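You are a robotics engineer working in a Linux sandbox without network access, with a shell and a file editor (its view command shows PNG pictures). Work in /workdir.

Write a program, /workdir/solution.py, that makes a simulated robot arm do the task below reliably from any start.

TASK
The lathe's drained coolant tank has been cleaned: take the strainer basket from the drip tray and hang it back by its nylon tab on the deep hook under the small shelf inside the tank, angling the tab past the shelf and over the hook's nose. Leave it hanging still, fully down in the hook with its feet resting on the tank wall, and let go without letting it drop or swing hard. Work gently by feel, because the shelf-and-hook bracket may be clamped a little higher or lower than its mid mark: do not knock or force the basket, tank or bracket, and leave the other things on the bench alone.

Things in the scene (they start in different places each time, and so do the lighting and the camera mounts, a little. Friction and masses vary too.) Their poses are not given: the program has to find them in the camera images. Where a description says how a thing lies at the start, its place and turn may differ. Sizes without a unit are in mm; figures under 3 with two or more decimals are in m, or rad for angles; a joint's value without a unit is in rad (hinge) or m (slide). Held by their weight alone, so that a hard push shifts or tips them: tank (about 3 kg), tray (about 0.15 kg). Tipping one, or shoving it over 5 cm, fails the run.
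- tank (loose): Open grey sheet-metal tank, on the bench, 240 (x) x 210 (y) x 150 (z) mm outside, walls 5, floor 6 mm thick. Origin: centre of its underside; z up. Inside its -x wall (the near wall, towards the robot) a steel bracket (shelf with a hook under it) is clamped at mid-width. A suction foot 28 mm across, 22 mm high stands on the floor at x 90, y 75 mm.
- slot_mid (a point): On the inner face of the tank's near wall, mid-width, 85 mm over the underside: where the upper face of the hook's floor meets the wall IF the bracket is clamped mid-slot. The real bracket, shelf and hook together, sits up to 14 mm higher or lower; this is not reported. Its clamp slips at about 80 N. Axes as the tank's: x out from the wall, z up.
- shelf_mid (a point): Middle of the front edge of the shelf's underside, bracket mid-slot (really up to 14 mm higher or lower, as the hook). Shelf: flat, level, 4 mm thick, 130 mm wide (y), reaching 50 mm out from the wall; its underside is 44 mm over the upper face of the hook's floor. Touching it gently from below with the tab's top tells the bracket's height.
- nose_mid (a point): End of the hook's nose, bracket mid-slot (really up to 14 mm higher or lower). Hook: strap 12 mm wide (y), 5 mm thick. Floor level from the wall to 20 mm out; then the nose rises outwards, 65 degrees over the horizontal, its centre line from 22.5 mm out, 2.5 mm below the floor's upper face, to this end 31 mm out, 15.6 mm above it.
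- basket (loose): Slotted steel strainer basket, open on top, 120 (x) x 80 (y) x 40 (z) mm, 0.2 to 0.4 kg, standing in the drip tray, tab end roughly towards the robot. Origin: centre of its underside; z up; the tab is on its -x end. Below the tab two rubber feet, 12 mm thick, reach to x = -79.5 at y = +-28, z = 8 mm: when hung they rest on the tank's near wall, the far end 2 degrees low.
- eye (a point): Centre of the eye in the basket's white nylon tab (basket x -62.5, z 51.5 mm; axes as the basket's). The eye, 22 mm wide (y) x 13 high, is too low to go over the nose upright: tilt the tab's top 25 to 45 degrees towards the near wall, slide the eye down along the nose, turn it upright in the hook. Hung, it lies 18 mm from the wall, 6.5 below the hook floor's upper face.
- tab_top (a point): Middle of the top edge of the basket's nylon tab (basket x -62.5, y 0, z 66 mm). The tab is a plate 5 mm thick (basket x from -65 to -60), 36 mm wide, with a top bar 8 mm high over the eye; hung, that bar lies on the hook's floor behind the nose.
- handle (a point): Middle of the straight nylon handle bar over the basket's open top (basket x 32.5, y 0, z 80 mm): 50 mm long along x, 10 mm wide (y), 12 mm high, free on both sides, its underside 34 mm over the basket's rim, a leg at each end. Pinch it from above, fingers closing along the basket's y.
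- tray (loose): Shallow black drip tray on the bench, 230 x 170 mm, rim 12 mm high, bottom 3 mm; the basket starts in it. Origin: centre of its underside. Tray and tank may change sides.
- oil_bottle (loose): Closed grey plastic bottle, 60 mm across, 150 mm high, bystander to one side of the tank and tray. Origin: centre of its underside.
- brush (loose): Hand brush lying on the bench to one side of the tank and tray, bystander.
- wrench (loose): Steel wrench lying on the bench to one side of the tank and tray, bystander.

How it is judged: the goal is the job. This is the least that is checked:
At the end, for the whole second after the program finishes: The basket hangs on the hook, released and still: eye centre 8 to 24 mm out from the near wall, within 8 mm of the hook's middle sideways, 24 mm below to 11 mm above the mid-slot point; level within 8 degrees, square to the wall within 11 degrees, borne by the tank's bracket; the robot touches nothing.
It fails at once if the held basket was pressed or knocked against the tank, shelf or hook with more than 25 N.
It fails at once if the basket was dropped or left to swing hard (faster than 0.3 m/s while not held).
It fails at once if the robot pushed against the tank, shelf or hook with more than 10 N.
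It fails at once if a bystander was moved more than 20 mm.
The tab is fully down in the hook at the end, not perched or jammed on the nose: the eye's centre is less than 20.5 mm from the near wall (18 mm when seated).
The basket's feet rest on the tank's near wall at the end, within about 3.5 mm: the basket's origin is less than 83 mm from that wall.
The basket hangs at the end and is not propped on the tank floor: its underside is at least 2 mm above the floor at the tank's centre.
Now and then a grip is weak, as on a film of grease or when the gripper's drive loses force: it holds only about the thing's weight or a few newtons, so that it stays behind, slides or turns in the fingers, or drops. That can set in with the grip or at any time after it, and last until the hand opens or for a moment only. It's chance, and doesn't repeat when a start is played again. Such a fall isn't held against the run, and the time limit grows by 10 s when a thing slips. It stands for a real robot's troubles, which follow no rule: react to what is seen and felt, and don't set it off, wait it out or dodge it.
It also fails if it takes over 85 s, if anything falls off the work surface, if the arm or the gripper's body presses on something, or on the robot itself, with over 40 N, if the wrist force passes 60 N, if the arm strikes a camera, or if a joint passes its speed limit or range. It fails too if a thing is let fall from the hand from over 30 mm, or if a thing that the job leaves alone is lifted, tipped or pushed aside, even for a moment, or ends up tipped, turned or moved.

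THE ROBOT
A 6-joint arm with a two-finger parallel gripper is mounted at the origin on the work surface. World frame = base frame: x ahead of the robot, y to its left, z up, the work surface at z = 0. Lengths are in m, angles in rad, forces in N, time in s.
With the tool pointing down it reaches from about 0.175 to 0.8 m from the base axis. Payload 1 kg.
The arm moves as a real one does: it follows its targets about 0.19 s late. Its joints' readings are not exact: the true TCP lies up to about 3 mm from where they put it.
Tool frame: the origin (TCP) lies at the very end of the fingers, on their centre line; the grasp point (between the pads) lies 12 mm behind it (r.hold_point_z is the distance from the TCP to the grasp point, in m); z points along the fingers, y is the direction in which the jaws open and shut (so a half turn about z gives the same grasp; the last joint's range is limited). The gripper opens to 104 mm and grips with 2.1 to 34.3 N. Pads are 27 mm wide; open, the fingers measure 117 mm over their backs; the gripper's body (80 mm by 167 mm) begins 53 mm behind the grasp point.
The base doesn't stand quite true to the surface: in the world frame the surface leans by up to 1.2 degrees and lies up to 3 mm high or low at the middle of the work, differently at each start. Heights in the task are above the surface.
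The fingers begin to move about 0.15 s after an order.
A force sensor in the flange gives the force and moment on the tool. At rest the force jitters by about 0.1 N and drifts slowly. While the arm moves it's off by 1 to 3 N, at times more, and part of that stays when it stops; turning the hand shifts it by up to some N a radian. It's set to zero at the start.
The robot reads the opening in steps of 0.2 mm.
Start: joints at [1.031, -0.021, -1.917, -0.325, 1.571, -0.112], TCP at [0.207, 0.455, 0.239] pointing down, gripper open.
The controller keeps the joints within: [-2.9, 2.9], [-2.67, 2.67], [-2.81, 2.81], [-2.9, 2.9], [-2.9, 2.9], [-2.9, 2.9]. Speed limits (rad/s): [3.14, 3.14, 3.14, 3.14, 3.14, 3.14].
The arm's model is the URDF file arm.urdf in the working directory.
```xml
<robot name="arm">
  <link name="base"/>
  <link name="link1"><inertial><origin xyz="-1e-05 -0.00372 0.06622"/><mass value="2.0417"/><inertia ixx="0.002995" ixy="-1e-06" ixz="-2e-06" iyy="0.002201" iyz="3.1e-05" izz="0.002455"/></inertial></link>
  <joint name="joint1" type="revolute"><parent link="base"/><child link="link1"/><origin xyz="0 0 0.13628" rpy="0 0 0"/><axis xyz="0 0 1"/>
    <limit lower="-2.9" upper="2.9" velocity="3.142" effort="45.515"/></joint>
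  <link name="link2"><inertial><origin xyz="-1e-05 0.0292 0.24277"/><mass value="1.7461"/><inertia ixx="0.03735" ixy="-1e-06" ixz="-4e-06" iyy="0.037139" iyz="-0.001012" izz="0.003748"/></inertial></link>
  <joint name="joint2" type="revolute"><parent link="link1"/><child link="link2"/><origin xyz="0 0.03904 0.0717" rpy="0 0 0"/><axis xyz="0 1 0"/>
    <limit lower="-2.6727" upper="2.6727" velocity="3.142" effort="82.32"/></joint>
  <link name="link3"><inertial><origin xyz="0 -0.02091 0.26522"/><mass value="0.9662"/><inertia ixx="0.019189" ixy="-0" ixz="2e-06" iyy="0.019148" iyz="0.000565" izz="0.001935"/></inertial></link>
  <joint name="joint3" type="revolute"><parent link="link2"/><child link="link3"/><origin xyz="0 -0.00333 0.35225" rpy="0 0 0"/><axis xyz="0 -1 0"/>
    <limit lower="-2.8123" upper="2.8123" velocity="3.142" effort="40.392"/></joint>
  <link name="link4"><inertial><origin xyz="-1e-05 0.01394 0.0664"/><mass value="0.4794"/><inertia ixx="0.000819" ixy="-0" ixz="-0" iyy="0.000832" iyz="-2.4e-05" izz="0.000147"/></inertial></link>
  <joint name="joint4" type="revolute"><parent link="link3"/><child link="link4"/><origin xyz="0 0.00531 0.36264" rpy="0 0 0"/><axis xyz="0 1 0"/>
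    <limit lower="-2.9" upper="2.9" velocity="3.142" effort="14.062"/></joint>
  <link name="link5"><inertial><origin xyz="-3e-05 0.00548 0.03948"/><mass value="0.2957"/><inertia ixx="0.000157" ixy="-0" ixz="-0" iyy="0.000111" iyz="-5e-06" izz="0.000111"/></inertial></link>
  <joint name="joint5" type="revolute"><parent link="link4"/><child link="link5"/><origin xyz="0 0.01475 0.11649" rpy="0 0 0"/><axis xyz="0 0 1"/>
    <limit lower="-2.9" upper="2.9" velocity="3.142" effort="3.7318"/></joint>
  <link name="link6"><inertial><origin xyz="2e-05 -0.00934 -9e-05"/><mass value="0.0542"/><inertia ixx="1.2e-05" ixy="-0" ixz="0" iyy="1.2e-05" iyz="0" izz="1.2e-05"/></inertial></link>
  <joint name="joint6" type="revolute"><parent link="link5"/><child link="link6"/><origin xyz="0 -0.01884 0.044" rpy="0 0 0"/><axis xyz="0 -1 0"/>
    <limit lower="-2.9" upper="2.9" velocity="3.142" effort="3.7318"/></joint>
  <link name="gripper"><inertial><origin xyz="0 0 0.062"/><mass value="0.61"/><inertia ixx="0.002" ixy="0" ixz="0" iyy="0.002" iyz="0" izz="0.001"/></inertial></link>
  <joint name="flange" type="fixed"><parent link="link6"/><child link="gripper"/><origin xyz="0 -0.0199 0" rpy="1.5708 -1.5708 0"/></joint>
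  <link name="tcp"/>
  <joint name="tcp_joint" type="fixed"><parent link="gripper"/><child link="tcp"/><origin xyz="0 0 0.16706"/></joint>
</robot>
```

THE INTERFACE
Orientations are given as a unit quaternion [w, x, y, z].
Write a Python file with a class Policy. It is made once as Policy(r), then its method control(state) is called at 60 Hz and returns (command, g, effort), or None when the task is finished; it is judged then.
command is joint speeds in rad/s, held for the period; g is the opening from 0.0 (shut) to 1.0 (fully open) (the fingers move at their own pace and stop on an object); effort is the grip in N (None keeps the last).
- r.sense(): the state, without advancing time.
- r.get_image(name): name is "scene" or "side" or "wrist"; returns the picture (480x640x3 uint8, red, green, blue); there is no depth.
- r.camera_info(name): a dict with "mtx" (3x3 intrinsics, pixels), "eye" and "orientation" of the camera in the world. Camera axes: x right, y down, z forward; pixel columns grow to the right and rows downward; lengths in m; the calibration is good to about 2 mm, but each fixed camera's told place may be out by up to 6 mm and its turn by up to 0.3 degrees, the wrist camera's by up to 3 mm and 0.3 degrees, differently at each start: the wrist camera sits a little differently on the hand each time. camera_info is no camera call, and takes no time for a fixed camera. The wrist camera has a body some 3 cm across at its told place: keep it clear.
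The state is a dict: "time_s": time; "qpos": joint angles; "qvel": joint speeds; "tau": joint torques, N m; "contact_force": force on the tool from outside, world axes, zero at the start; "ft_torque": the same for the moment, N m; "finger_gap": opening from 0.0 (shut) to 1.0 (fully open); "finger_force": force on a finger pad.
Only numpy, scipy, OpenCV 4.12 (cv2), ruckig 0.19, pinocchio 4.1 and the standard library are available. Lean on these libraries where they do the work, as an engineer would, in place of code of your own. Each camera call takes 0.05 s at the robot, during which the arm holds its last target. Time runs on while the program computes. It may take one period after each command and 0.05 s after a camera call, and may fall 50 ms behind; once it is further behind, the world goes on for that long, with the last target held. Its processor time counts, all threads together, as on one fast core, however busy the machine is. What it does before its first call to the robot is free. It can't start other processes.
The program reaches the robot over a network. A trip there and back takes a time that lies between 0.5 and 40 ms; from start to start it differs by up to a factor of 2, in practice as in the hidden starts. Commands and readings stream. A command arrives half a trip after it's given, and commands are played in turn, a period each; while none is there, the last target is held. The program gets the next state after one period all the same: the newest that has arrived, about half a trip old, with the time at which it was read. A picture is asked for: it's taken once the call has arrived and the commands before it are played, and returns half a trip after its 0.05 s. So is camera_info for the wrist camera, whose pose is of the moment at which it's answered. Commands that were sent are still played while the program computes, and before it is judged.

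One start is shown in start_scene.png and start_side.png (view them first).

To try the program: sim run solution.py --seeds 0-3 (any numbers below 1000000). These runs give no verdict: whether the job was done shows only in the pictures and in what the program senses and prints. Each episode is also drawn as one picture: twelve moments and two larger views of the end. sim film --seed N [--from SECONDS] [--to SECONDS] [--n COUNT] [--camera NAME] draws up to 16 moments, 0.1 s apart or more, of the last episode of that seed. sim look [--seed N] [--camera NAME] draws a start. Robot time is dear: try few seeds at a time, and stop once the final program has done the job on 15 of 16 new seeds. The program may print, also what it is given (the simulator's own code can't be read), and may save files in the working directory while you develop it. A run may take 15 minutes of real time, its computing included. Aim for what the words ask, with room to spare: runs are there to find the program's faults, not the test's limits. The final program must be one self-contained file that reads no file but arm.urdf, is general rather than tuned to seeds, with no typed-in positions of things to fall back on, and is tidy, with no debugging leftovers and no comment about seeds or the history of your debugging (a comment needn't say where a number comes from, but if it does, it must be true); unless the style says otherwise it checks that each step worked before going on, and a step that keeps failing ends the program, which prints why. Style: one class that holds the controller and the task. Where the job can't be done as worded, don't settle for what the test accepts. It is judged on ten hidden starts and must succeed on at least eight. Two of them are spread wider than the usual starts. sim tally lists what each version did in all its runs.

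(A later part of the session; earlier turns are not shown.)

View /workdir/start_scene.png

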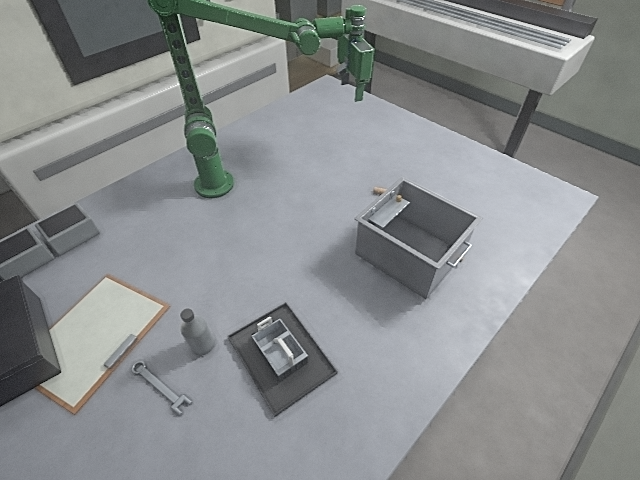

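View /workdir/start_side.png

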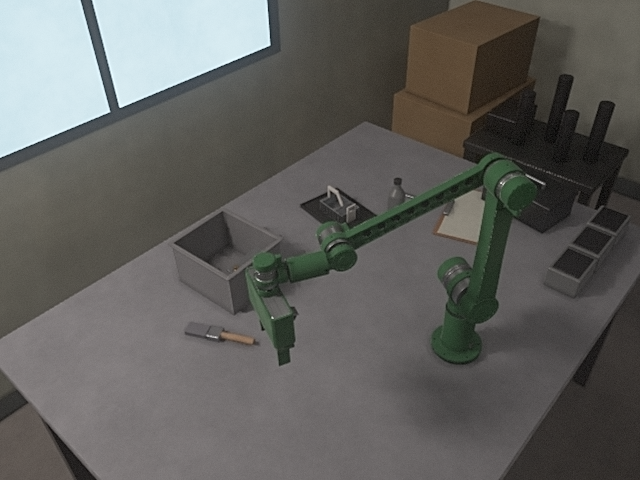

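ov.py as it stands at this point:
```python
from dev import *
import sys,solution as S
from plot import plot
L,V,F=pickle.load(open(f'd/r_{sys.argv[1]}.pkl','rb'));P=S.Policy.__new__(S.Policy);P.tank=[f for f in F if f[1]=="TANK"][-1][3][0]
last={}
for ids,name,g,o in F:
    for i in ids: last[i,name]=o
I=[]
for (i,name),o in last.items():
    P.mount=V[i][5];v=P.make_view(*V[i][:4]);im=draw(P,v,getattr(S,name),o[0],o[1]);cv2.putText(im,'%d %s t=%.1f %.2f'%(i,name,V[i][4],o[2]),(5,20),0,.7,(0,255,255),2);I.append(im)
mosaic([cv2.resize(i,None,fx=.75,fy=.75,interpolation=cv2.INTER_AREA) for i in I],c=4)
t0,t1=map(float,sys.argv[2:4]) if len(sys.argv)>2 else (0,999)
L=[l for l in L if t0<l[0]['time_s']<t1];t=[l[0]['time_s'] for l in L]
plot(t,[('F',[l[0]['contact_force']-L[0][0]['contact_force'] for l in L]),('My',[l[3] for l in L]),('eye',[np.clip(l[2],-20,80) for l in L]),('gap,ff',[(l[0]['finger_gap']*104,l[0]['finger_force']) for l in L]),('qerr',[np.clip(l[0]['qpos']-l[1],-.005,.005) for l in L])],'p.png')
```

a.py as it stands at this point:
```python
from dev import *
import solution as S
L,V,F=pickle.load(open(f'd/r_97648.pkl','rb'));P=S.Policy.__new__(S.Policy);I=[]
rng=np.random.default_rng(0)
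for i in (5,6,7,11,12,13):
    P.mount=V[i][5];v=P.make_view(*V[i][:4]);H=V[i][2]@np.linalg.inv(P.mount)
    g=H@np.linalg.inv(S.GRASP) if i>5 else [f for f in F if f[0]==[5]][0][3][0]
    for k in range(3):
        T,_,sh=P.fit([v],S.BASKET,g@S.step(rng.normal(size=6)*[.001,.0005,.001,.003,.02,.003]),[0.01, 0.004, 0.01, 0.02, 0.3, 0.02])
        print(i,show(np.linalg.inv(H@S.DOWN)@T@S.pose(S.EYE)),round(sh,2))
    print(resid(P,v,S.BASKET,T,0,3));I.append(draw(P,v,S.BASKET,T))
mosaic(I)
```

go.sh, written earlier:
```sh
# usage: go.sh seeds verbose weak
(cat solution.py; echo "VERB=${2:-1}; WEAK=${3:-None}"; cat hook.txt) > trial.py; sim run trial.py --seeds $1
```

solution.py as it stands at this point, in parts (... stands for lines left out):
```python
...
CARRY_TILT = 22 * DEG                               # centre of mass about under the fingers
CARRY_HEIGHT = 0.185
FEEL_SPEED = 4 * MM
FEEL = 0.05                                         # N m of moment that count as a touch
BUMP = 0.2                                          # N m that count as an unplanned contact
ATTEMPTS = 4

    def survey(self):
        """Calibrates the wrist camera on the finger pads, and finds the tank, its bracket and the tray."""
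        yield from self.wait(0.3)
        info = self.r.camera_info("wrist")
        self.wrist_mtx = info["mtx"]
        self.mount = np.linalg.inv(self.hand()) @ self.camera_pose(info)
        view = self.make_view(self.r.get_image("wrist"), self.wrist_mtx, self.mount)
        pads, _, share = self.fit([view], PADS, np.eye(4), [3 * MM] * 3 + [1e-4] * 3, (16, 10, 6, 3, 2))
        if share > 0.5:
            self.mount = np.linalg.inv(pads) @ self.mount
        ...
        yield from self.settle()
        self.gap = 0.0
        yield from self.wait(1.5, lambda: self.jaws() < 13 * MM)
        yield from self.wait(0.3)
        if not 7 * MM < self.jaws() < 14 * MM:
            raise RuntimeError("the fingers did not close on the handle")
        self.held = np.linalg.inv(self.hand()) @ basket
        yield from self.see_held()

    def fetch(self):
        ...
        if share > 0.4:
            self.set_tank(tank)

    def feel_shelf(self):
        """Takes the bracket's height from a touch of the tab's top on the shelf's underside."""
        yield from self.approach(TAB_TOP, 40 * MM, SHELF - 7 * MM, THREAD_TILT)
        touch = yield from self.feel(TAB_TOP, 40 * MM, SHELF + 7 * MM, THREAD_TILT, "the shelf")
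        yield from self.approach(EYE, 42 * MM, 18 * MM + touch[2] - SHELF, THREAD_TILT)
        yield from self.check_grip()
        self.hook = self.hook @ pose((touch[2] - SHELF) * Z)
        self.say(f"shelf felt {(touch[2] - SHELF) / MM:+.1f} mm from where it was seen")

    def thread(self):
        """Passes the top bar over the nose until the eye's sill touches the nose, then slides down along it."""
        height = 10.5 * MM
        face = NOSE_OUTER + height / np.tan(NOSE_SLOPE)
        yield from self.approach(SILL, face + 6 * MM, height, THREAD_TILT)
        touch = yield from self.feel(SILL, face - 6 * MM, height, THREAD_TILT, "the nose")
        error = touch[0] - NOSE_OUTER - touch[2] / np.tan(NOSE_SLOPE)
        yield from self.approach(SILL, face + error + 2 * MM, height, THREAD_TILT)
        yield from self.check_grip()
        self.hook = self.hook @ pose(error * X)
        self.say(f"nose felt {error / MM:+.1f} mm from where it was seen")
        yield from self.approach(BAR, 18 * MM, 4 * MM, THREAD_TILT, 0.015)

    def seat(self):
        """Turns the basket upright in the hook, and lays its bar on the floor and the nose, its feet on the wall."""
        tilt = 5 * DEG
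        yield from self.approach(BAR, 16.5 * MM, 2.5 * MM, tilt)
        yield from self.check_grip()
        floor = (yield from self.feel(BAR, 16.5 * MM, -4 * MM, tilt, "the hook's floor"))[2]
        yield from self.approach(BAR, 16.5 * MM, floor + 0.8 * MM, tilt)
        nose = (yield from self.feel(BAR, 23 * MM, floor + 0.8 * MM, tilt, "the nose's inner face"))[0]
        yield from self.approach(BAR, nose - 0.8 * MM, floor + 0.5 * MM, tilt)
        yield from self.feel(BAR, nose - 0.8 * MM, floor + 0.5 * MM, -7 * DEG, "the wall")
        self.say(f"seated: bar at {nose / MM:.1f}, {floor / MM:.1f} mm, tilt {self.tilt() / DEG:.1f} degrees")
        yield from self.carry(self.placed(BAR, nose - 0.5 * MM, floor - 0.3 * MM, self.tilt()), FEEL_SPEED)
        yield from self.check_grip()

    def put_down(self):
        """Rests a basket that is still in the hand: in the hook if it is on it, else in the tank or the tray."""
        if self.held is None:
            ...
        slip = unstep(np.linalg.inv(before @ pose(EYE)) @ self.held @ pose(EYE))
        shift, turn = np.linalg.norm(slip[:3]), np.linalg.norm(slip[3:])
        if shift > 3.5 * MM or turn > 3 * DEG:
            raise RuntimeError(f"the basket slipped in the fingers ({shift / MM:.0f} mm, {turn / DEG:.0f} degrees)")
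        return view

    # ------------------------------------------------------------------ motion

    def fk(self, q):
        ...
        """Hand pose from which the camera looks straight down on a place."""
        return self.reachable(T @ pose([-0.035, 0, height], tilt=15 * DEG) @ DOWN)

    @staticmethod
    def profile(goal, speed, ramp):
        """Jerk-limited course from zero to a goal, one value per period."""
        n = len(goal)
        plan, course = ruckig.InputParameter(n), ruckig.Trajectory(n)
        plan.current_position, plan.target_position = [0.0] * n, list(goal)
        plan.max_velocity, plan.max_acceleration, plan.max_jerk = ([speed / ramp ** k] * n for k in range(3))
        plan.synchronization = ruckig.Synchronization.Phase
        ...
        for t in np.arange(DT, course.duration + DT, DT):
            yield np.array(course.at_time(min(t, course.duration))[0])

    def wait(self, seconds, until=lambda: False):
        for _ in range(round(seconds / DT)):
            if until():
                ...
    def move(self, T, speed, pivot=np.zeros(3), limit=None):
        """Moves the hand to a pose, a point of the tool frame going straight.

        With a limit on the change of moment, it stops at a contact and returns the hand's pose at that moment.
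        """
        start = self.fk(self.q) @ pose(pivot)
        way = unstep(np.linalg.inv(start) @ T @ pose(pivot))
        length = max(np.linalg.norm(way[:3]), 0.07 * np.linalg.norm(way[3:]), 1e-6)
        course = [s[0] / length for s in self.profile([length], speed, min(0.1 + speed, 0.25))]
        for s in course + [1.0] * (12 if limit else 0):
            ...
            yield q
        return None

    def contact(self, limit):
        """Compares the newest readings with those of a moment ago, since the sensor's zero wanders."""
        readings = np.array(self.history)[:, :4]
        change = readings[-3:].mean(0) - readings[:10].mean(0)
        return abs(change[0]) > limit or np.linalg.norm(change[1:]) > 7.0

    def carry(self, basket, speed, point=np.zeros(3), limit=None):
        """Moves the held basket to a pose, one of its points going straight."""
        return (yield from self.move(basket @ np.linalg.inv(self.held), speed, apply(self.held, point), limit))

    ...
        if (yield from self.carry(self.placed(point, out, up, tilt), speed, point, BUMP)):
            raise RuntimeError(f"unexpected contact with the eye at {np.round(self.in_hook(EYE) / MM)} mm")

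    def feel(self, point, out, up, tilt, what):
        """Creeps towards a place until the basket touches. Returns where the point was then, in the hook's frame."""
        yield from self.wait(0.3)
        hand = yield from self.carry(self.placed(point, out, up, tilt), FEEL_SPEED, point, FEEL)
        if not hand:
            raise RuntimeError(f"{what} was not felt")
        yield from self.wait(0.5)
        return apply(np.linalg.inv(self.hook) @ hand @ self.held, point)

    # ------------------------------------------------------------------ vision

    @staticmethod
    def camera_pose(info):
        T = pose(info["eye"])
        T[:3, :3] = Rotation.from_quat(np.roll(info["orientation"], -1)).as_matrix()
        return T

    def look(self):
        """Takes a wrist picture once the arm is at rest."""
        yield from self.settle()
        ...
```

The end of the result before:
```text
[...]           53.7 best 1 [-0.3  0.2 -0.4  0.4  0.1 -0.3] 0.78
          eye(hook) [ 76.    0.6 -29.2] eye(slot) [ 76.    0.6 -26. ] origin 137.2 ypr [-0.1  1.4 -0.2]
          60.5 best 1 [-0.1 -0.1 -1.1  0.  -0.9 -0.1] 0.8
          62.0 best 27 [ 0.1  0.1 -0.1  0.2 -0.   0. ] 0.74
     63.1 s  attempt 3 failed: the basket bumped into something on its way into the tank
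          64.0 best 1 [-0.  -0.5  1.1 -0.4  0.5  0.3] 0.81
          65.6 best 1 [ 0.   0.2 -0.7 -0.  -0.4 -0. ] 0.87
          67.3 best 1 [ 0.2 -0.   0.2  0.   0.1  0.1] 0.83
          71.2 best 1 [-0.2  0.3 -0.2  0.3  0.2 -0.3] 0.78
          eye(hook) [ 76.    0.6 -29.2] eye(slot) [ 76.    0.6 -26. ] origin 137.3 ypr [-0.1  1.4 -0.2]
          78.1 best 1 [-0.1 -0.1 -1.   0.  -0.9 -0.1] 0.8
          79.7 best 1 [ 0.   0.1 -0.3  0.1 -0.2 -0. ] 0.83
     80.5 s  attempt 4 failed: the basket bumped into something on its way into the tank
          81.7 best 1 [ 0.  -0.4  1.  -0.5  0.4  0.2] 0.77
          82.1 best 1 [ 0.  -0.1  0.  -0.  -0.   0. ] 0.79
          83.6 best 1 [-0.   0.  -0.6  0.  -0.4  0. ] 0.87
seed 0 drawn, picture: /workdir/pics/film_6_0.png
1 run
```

```bash
cd /workdir; python - <<'E'
exec(open('ed.py').read())
between("    def contact(self","    def carry(",'''    def contact(self, limit):
        """Compares the newest readings with those of a moment ago: the sensor's zero wanders as the hand turns."""
        readings = np.array(self.history)
        change = readings[-3:].mean(0) - readings[:10].mean(0)
        turn = np.linalg.norm(unstep(np.linalg.inv(self.fk(readings[4, 4:])) @ self.hand())[3:])
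        return abs(change[0]) > limit + 0.9 * turn or np.linalg.norm(change[1:4]) > 7.0 + 12 * turn

''')
rep('''        yield from self.wait(0.3)
        hand = yield from self.carry(self.placed(point, out, up, tilt), FEEL_SPEED, point, FEEL)
        if not hand:
            raise RuntimeError(f"{what} was not felt")
        yield from self.wait(0.5)
''','''        yield from self.wait(0.3)
        hand = yield from self.carry(self.placed(point, out, up, tilt), FEEL_SPEED, point, FEEL)
        if not hand:
            raise RuntimeError(f"{what} was not felt")
        yield from self.wait(0.9)
''')
save()
h=open('hook.txt').read()
h=h.replace("if o is None: pickle","if o is None or (st['time_s']>STOP and not hasattr(s,'dumped')): s.dumped=1; o=None if STOP<80 else o; pickle")
open('hook.txt','w').write(h)
E
sed -i 's/WEAK=${3:-None}/WEAK=${3:-None}; STOP=${4:-84}/' go.sh; bash go.sh 0 1 None 50;  python ov.py 97648 17 50
```

View /workdir/p.png

```text
seed 0: ran (51.38 s, 0.92 s of it while the program computed)
  peaks (forces smoothed over 0.04 s; joint_speed as a share of its limit): {'wrist_N': 8.68, 'joint_speed': 0.49}
  printed:
    tag 97648
          fit PADS [-2.2  0.2 -0.5  0.   0.  -0. ] 0.0 1.0
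          fit TANK [ 0.4  2.5  3.1  0.7 -0.1 -0.4] 3.4 0.91
          fit TANK [ 0.4  2.5  3.1  0.7 -0.1 -0.4] 3.4 0.91
          fit TANK [ 0.4  2.5  3.1  0.7 -0.1 -0.4] 3.4 0.91
          fit TANK [ 0.  -0.   0.1  0.  -0.1 -0. ] 3.2 0.88
      5.2 s  tank at [0.639 0.11 ], bracket +3.2 mm by sight
          7.5 best 1 [-1.2  0.6  0.7  0.2  0.2 -0.4] 0.92
          13.0 best 1 [-0.1 -0.  -1.4 -0.  -1.3 -0.1] 0.96
          14.3 best 1 [ 0.   0.  -0.1  0.1  0.  -0. ] 0.96
          18.4 best 27 [-0.1 -0.1  0.   0.2  0.2  0. ] 0.74
          21.3 best 1 [ 0.2 -0.2  0.8 -0.2  0.4  0.1] 0.95
          fit TANK_ALONE [-0.4 -0.6  0.5 -0.   0.   0. ] 0.0 0.76
     27.8 s  attempt 1 failed: unexpected contact with the eye at [47.  0. 32.] mm
          28.7 best 1 [ 0. -0. -0. -0. -0.  0.] 0.84
          30.1 best 1 [ 0.1 -0.2  0.4 -0.   0.2  0.1] 0.89
          31.8 best 1 [-0.  -0.1 -0.2 -0.  -0.1  0. ] 0.84
          34.5 best 1 [-0.3  0.6 -0.   0.5  0.3 -0.4] 0.81
          eye(hook) [ 75.9   0.9 -29.2] eye(slot) [ 75.9   0.9 -26. ] origin 137.2 ypr [-0.2  1.4 -0.2]
          41.4 best 1 [-0.  -0.1 -0.8 -0.  -0.7 -0. ] 0.77
          43.3 best 27 [ 0.1  0.1 -0.1  0.3 -0.   0. ] 0.71
          45.4 best 1 [ 0.1 -0.2  0.2 -0.2 -0.   0.1] 0.91
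          fit TANK_ALONE [-0.1 -0.   0.2  0.   0.1  0. ] 0.0 0.76
seed 0 drawn, picture: /workdir/pics/film_7_0.png
1 run
```

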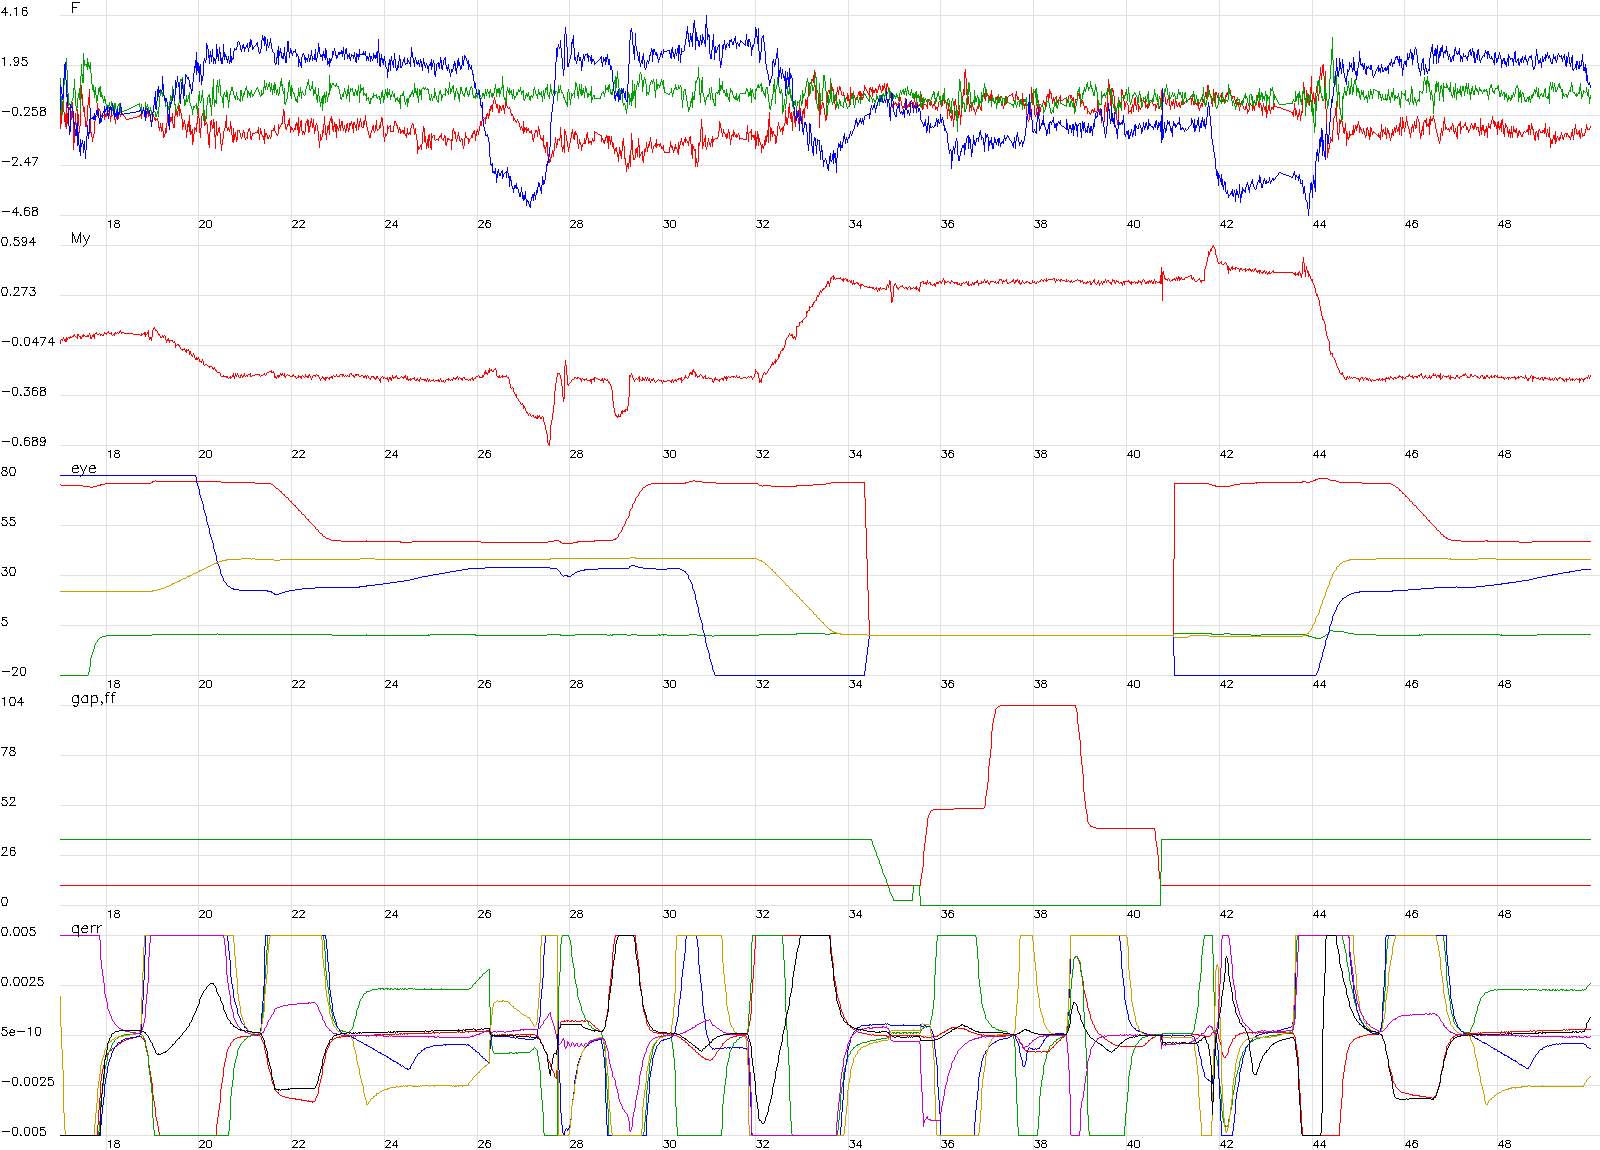

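```bash
cd /workdir; python - <<'E'
exec(open('ed.py').read())
between("FEEL = 0.05","ATTEMPTS",'''BACK_OFF = 1 * MM

# Changes of moment (N m) and force (N) that stop a move.
FEEL = (0.06, 2.0)
BUMP = (0.25, 6.0)
PRESS = (0.6, 8.0)
''')
rep("abs(change[0]) > limit + 0.9 * turn or np.linalg.norm(change[1:4]) > 7.0 + 12 * turn","abs(change[0]) > limit[0] + 0.9 * turn or np.linalg.norm(change[1:4]) > limit[1] + 12 * turn")
s=s.replace("2 * BUMP","PRESS").replace("3 * BUMP","PRESS")
rep("With a limit on the change of moment, it stops","With a limit on moment and force, it stops")
between("    def feel(self","    # ------------------------------------------------------------------ vision",'''    def feel(self, point, out, up, tilt, what):
        """Creeps towards a place until the basket touches, and backs off a little.

        Returns the basket's pose at the touch, in the hook's frame.
        """
        yield from self.wait(0.25)
        start, goal = self.basket_now(), self.placed(point, out, up, tilt)
        hand = yield from self.carry(goal, FEEL_SPEED, point, FEEL)
        if not hand:
            raise RuntimeError(f"{what} was not felt")
        touch = hand @ self.held
        way = unstep(np.linalg.inv(start @ pose(point)) @ goal @ pose(point))
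        back = step(-way * BACK_OFF / self.length(way))
        yield from self.carry(touch @ pose(point) @ back @ pose(-point), 0.02, point)
        yield from self.wait(0.5)
        return np.linalg.inv(self.hook) @ touch

''')
rep("length = max(np.linalg.norm(way[:3]), 0.07 * np.linalg.norm(way[3:]), 1e-6)","length = self.length(way)")
rep("    def wait(self",'''    @staticmethod
    def length(way):
        """Length of a shift and turn, the turn counted at a radius about the basket's size."""
        return max(np.linalg.norm(way[:3]), 0.07 * np.linalg.norm(way[3:]), 1e-6)

    def wait(self''')
between("    def feel_shelf(","    def put_down(",'''    def feel_shelf(self):
        """Takes the bracket's height from a touch of the tab's top on the shelf's underside."""
        yield from self.approach(TAB_TOP, 40 * MM, SHELF - 5 * MM, THREAD_TILT, 0.04)
        touch = yield from self.feel(TAB_TOP, 40 * MM, SHELF + 8 * MM, THREAD_TILT, "the shelf")
        error = apply(touch, TAB_TOP)[2] - SHELF
        yield from self.check_grip()
        self.hook = self.hook @ pose(error * Z)
        self.say(f"shelf felt {error / MM:+.1f} mm from where it was seen")

    def thread(self):
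        """Passes the top bar over the nose until the eye's sill touches the nose, then slides down along it."""
        height = 10.5 * MM
        face = NOSE_OUTER + height / np.tan(NOSE_SLOPE)
        yield from self.approach(SILL, face + 6 * MM, height, THREAD_TILT)
        touch = yield from self.feel(SILL, face - 6 * MM, height, THREAD_TILT, "the nose")
        out, _, up = apply(touch, SILL)
        error = out - NOSE_OUTER - up / np.tan(NOSE_SLOPE)
        yield from self.check_grip()
        self.hook = self.hook @ pose(error * X)
        self.say(f"nose felt {error / MM:+.1f} mm from where it was seen")
        yield from self.approach(SILL, face + 2 * MM, height, THREAD_TILT)
        yield from self.approach(BAR, 18 * MM, 4 * MM, THREAD_TILT, 0.015)

    def seat(self):
        """Turns the basket upright in the hook, and lays its bar on the floor and the nose, its feet on the wall."""
        tilt = 5 * DEG
        yield from self.approach(BAR, 16.5 * MM, 3 * MM, tilt)
        yield from self.check_grip()
        floor = apply((yield from self.feel(BAR, 16.5 * MM, -5 * MM, tilt, "the hook's floor")), BAR)[2]
        nose = apply((yield from self.feel(BAR, 24 * MM, floor + BACK_OFF, tilt, "the nose's root")), BAR)[0]
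        touch = yield from self.feel(BAR, nose - BACK_OFF, floor + BACK_OFF, -8 * DEG, "the wall")
        tilt = np.arcsin(touch[2, 0])
        self.say(f"seated: bar at {nose / MM:.1f}, {floor / MM:.1f} mm, tilt {tilt / DEG:.1f} degrees")
        yield from self.carry(self.placed(BAR, nose - BACK_OFF, floor, tilt), FEEL_SPEED, BAR)
        yield from self.check_grip()

''')
rep('''degrees)")
        return view''','''degrees)")
        if shift < 1.5 * MM:
            self.held = before
        return view''')
save()
E
bash go.sh 0 1 None 60;  python ov.py 97648 20 60
```

View /workdir/p.png

```text
seed 0: ran (48.97 s, 0.72 s of it while the program computed)
  peaks (forces smoothed over 0.04 s; joint_speed as a share of its limit): {'wrist_N': 6.45, 'joint_speed': 0.32}
  printed:
    tag 97648
          fit PADS [-2.2  0.2 -0.5  0.   0.  -0. ] 0.0 1.0
          fit TANK [ 0.3  2.5  3.1  0.7 -0.1 -0.4] 3.4 0.9
          fit TANK [ 0.3  2.5  3.1  0.7 -0.1 -0.4] 3.4 0.9
          fit TANK [ 0.3  2.5  3.1  0.7 -0.1 -0.4] 3.4 0.9
          fit TANK [ 0.   0.   0.1  0.  -0.1 -0. ] 3.1 0.89
      5.1 s  tank at [0.639 0.11 ], bracket +3.1 mm by sight
          7.5 best 1 [-1.2  0.6  0.7  0.2  0.2 -0.4] 0.92
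          13.1 best 1 [-0.1 -0.  -1.5 -0.  -1.3 -0.1] 0.97
          14.3 best 1 [ 0.   0.  -0.1  0.1  0.   0. ] 0.96
          18.5 best 27 [-0.2 -0.  -0.4  0.3 -0.1 -0. ] 0.72
          21.3 best 1 [ 0.1 -0.3  0.8  0.1  0.7  0.2] 0.95
          fit TANK_ALONE [-0.4 -0.6  0.5 -0.   0.   0. ] 0.0 0.8
          26.3 best 1 [ 0.  -0.1  0.4  0.1  0.4  0.1] 0.84
     26.3 s  shelf felt +1.7 mm from where it was seen
          30.4 best 1 [ 0.  -0.3 -0.1  0.1  0.   0.2] 0.84
     30.4 s  nose felt +1.3 mm from where it was seen
          35.4 best 1 [-0.1  0.   0.3  0.5  0.6 -0.1] 0.8
     43.3 s  seated: bar at 19.1, -1.3 mm, tilt -1.1 degrees
          44.4 best 1 [-0.   0.   0.4  0.5  0.6 -0.1] 0.75
          eye(hook) [18.5  0.4 -6.6] eye(slot) [19.8  0.4 -1.8] origin 79.2 ypr [-0.3  3.3  0.1]
     47.5 s  done: the basket hangs in the hook
seed 0 drawn, picture: /workdir/pics/film_8_0.png
1 run
```

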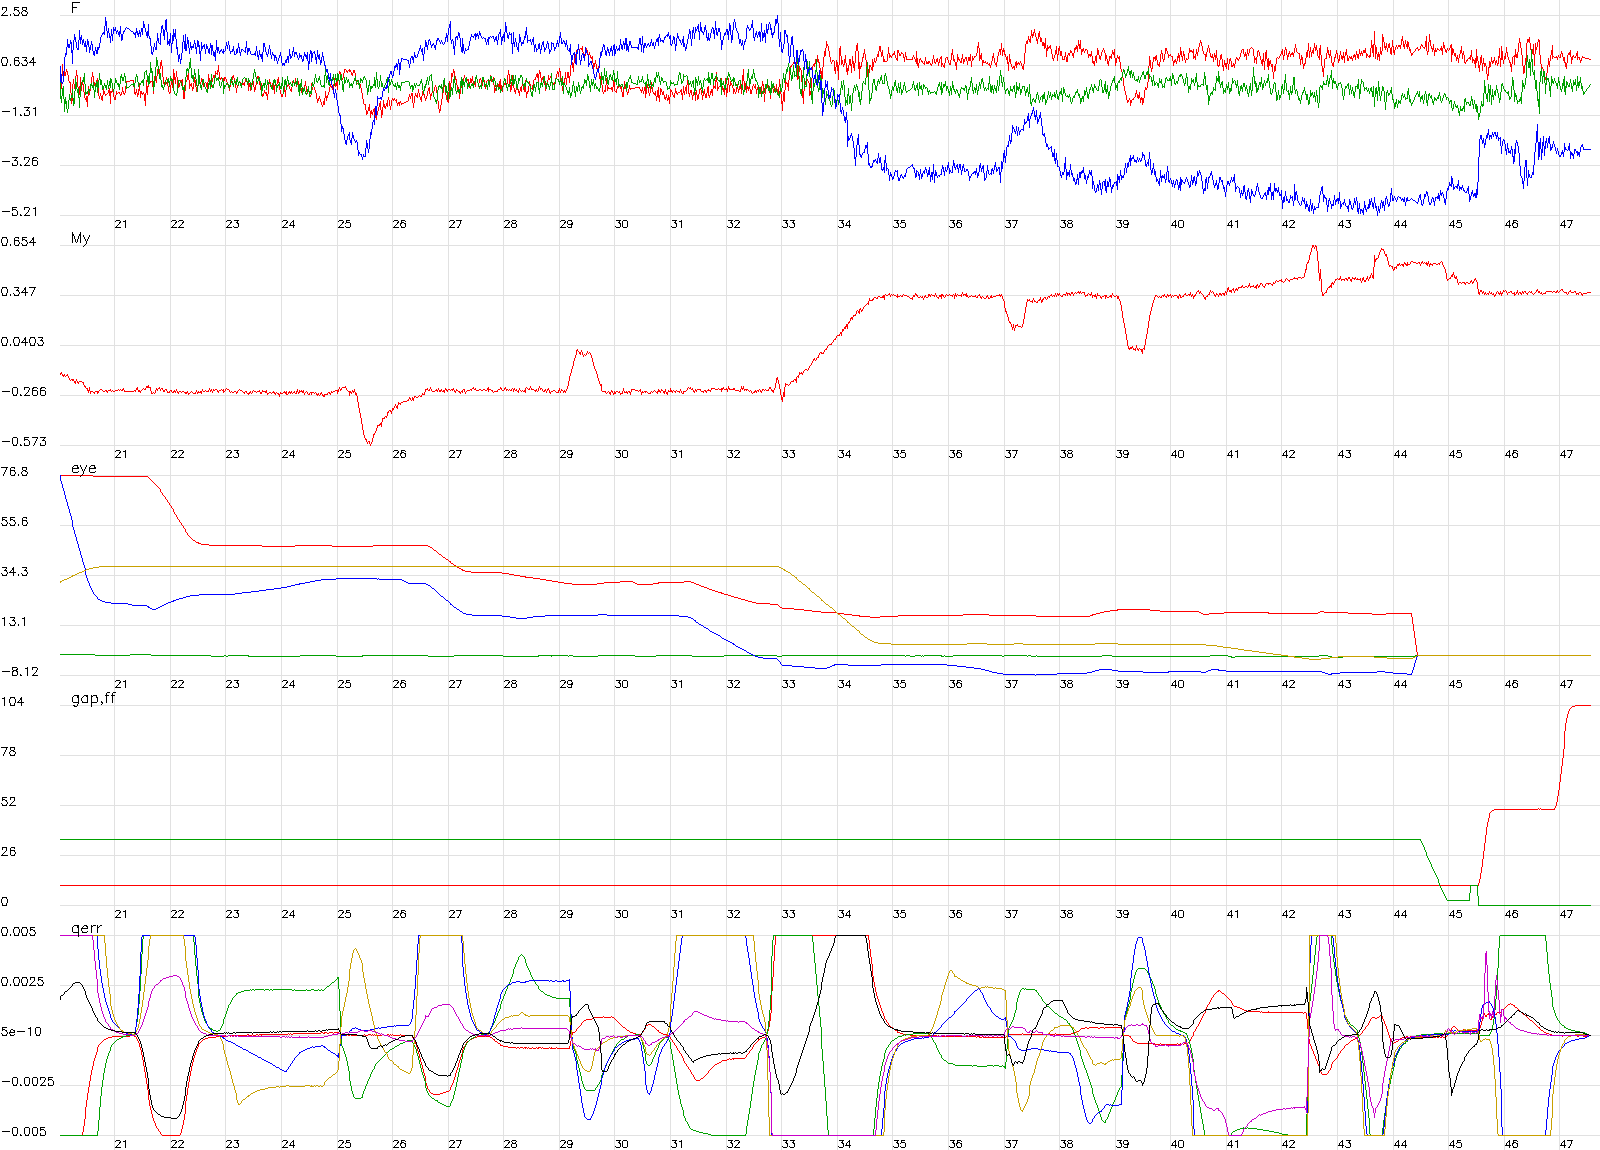

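View /workdir/pics/film_8_0.png

```bash
cd /workdir; bash go.sh 1-4 1 | grep -v "fit TANK "
```

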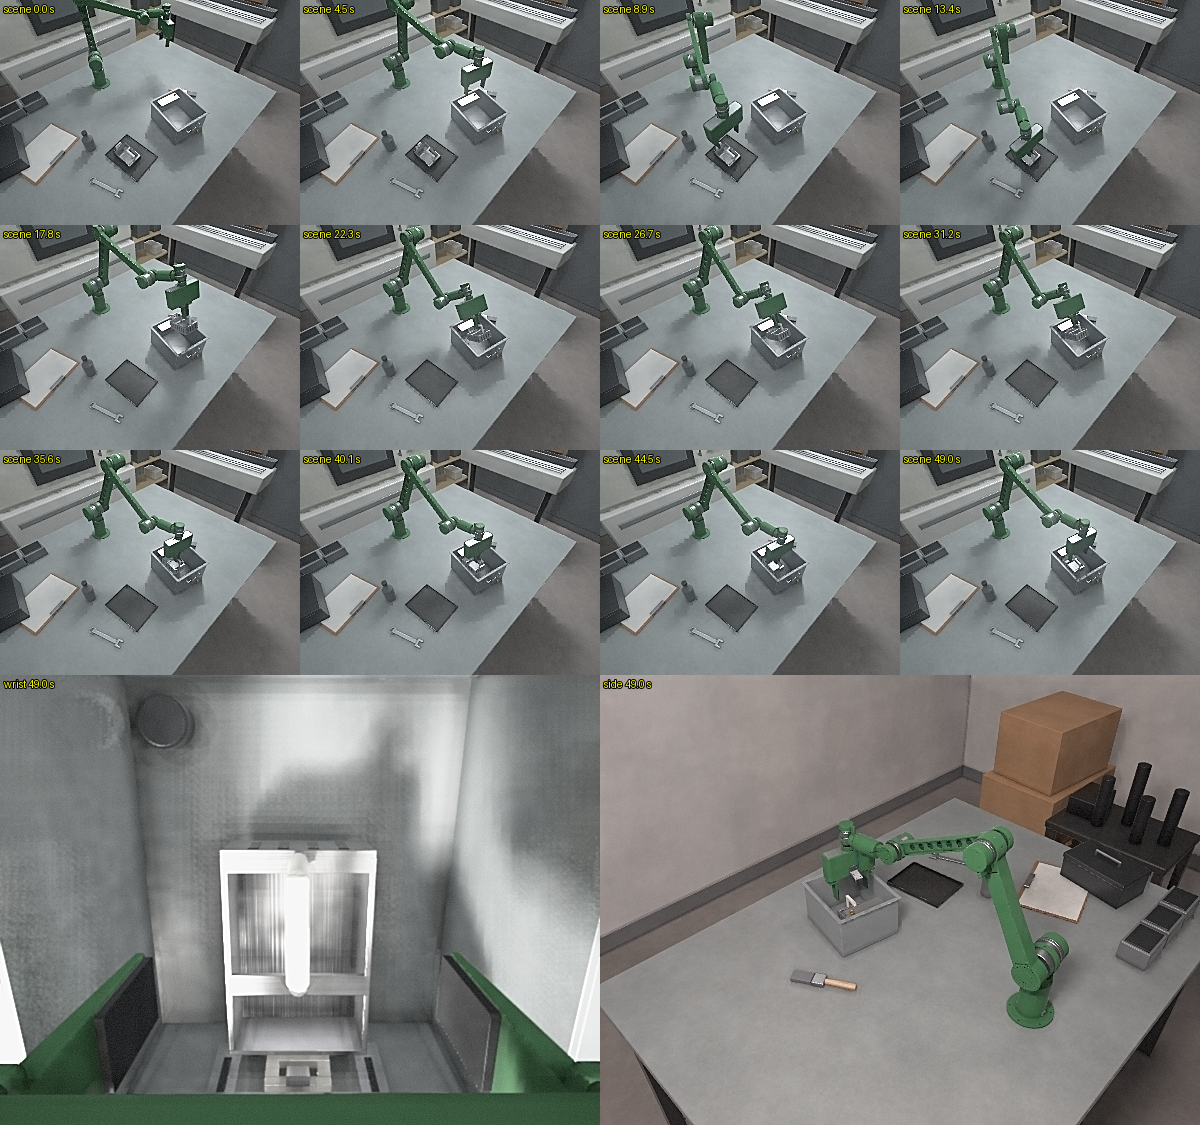

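```text
seed 1: ran (47.7 s, 0.45 s of it while the program computed)
  peaks (forces smoothed over 0.04 s; joint_speed as a share of its limit): {'wrist_N': 7.69, 'joint_speed': 0.32}
  printed:
    tag 14264
          fit PADS [-1.9 -2.8  0.1  0.   0.  -0. ] 0.0 1.0
      5.4 s  tank at [ 0.678 -0.245], bracket +12.9 mm by sight
          7.5 best 1 [ 0.1 -1.3 -1.2 -0.4  0.6  0.7] 0.9
          13.5 best 1 [-0.  -0.1 -1.4 -0.2 -1.1 -0. ] 0.87
          14.7 best 1 [ 0.1 -0.  -0.2  0.1 -0.1  0. ] 0.94
          18.8 best 1 [ 0.1  0.2  0.4  0.2  0.3 -0. ] 0.93
          21.2 best 1 [ 0.2  0.2  1.   0.4  0.9 -0. ] 0.88
          fit TANK_ALONE [-0.5  0.2  0.7  0.   0.   0. ] 0.0 0.86
          26.2 best 1 [ 0.2  0.2  0.1  0.3  0.1 -0. ] 0.87
     26.2 s  shelf felt +1.3 mm from where it was seen
          30.4 best 1 [0.3 0.1 0.5 0.3 0.1 0. ] 0.89
     30.4 s  nose felt +1.3 mm from where it was seen
          35.3 best 1 [ 0.2  0.3 -0.1  0.4 -0.1 -0. ] 0.91
     41.8 s  seated: bar at 16.4, -1.3 mm, tilt 1.7 degrees
          43.2 best 1 [ 0.2  0.4  0.3  0.3  0.1 -0.1] 0.9
          eye(hook) [18.8  0.2 -6.3] eye(slot) [20.   0.2  7.9] origin 79.5 ypr [-0.2  3.2  0.3]
     46.3 s  done: the basket hangs in the hook
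seed 2: ran (49.3 s, 0.43 s of it while the program computed)
  peaks (forces smoothed over 0.04 s; joint_speed as a share of its limit): {'wrist_N': 7.55, 'joint_speed': 0.33}
  printed:
    tag 13539
          fit PADS [-3.  -0.4  0.8 -0.   0.   0. ] 0.0 1.0
      4.8 s  tank at [0.657 0.239], bracket -4.9 mm by sight
          7.3 best 1 [ 0.1 -0.2 -3.1  0.6 -0.2 -0.1] 0.92
          12.8 best 1 [-0.1  0.2 -0.9 -0.  -1.  -0.1] 0.92
          14.1 best 1 [ 0.  -0.1 -0.2 -0.  -0.1  0. ] 0.93
          18.8 best 1 [ 0.   0.3 -0.2 -0.2 -0.3 -0.2] 0.8
          21.4 best 1 [ 0.1 -0.1  1.  -0.   0.8  0.1] 0.91
          fit TANK_ALONE [-0.3  0.6  0.7  0.   0.  -0. ] 0.0 1.0
          26.5 best 1 [ 0.2 -0.1  1.  -0.1  0.8  0.1] 0.9
     26.5 s  shelf felt +1.6 mm from where it was seen
          30.8 best 1 [ 0.2 -0.1  1.  -0.1  0.8  0.1] 0.91
     30.8 s  nose felt +0.7 mm from where it was seen
          35.7 best 1 [-0.   0.  -0.5 -0.1 -0.2 -0. ] 0.93
     43.7 s  seated: bar at 19.4, -1.2 mm, tilt -1.3 degrees
          44.8 best 1 [-0.  -0.1 -0.3 -0.  -0.   0. ] 0.9
          eye(hook) [19.   0.1 -7.3] eye(slot) [ 19.7   0.1 -10.5] origin 79.7 ypr [ 0.   2.8 -0.2]
     47.9 s  done: the basket hangs in the hook
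seed 3: ran (50.13 s, 1.16 s of it while the program computed)
  peaks (forces smoothed over 0.04 s; joint_speed as a share of its limit): {'wrist_N': 6.6, 'joint_speed': 0.32}
  printed:
    tag 98282
          fit PADS [-0.5 -0.7 -0.8  0.   0.  -0. ] 0.0 1.0
      5.5 s  tank at [ 0.638 -0.208], bracket +10.0 mm by sight
          7.3 best 1 [-0.   1.1  0.3  0.8 -0.7 -2. ] 0.98
          12.8 best 1 [-0.1  0.2 -0.8  0.1 -0.2 -0.1] 0.83
          14.1 best 1 [ 0.  -0.  -0.1 -0.1 -0.  -0. ] 0.88
          18.6 best 1 [ 0.3  0.  -0.5  0.1 -0.8 -0. ] 0.96
          21.0 best 27 [ 0.4 -0.1 -0.1  0.2 -0.6  0.1] 0.75
          fit TANK_ALONE [-0.4  0.3  0.8  0.   0.  -0.1] 0.0 0.95
          26.4 best 27 [ 0.4 -0.  -0.4  0.2 -1.   0. ] 0.73
     26.4 s  shelf felt +2.9 mm from where it was seen
          31.0 best 27 [ 0.3 -0.1  0.2  0.2 -0.2  0.1] 0.72
     31.0 s  nose felt +0.8 mm from where it was seen
          36.2 best 1 [ 0.2  0.1 -0.2 -0.2 -0.2 -0.1] 0.95
     44.4 s  seated: bar at 19.6, -1.1 mm, tilt -1.8 degrees
          45.7 best 1 [ 0.1  0.1 -0.2 -0.2 -0.2 -0.1] 0.94
          eye(hook) [19.2  0.1 -7.3] eye(slot) [19.9  0.1  5.6] origin 79.8 ypr [-0.   2.8 -0.4]
     48.7 s  done: the basket hangs in the hook
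seed 4: ran (52.52 s, 0.44 s of it while the program computed)
  peaks (forces smoothed over 0.04 s; joint_speed as a share of its limit): {'wrist_N': 7.26, 'joint_speed': 0.32}
  printed:
    tag 23812
          fit PADS [-0.1 -0.7  2.6  0.  -0.  -0. ] 0.0 0.97
      4.6 s  tank at [0.642 0.094], bracket -0.2 mm by sight
          6.4 best 1 [ 0.9  2.4  3.   0.1  0.2 -1.7] 0.95
          11.9 best 1 [-0.1 -0.1 -1.1  0.1 -0.9  0. ] 0.91
          13.2 best 1 [ 0.  -0.1 -0.1  0.  -0.   0. ] 0.88
          16.9 best 1 [-0.1 -0.2  0.   0.3 -0.2  0. ] 0.85
          19.5 best 1 [-0.2 -0.2 -0.5 -0.  -0.5  0.1] 0.9
          fit TANK_ALONE [-0.2 -0.1  0.8  0.   0.   0. ] 0.0 0.92
          24.6 best 1 [-0.2 -0.2 -0.7 -0.  -0.5  0.1] 0.85
     24.6 s  shelf felt +2.1 mm from where it was seen
          28.9 best 1 [-0.3 -0.3 -0.7 -0.  -0.5  0.2] 0.87
     28.9 s  nose felt +0.9 mm from where it was seen
          33.9 best 1 [-0.   0.4 -3.4  0.1 -2.1 -0.3] 0.85
     35.7 s  attempt 1 failed: the hook's floor was not felt
          36.2 best 1 [ 0.1 -0.5  3.4 -0.1  1.8  0.3] 0.91
          37.5 best 1 [ 0.4 -0.4 -0.2  0.  -0.3  0.2] 0.86
          eye(hook) [ 18.6   0.4 -10.8] eye(slot) [19.5  0.4 -8.9] origin 81.8 ypr [-0.1  0.2  0.1]
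          44.7 best 1 [ 0.1 -0.1  0.8 -0.1  0.6 -0.1] 0.82
          46.1 best 1 [-0.3  0.7 -4.6  0.1 -2.1 -0.3] 0.8
     46.1 s  attempt 2 failed: the basket slipped in the fingers (5 mm, 2 degrees)
          46.5 best 1 [-0.   0.1  0.   0.   0.  -0.1] 0.8
          48.0 best 1 [ 0.6 -0.5  3.9  0.1  1.7  0.3] 0.88
          eye(hook) [18.9 -1.2 -7. ] eye(slot) [19.8 -1.2 -5.1] origin 79.8 ypr [ 0.   2.7 -0.3]
     51.1 s  done: the basket hangs in the hook
seed 1 drawn, picture: /workdir/pics/film_12_1.png
seed 2 drawn, picture: /workdir/pics/film_12_2.png
seed 3 drawn, picture: /workdir/pics/film_12_3.png
seed 4 drawn, picture: /workdir/pics/film_12_4.png
4 run
```

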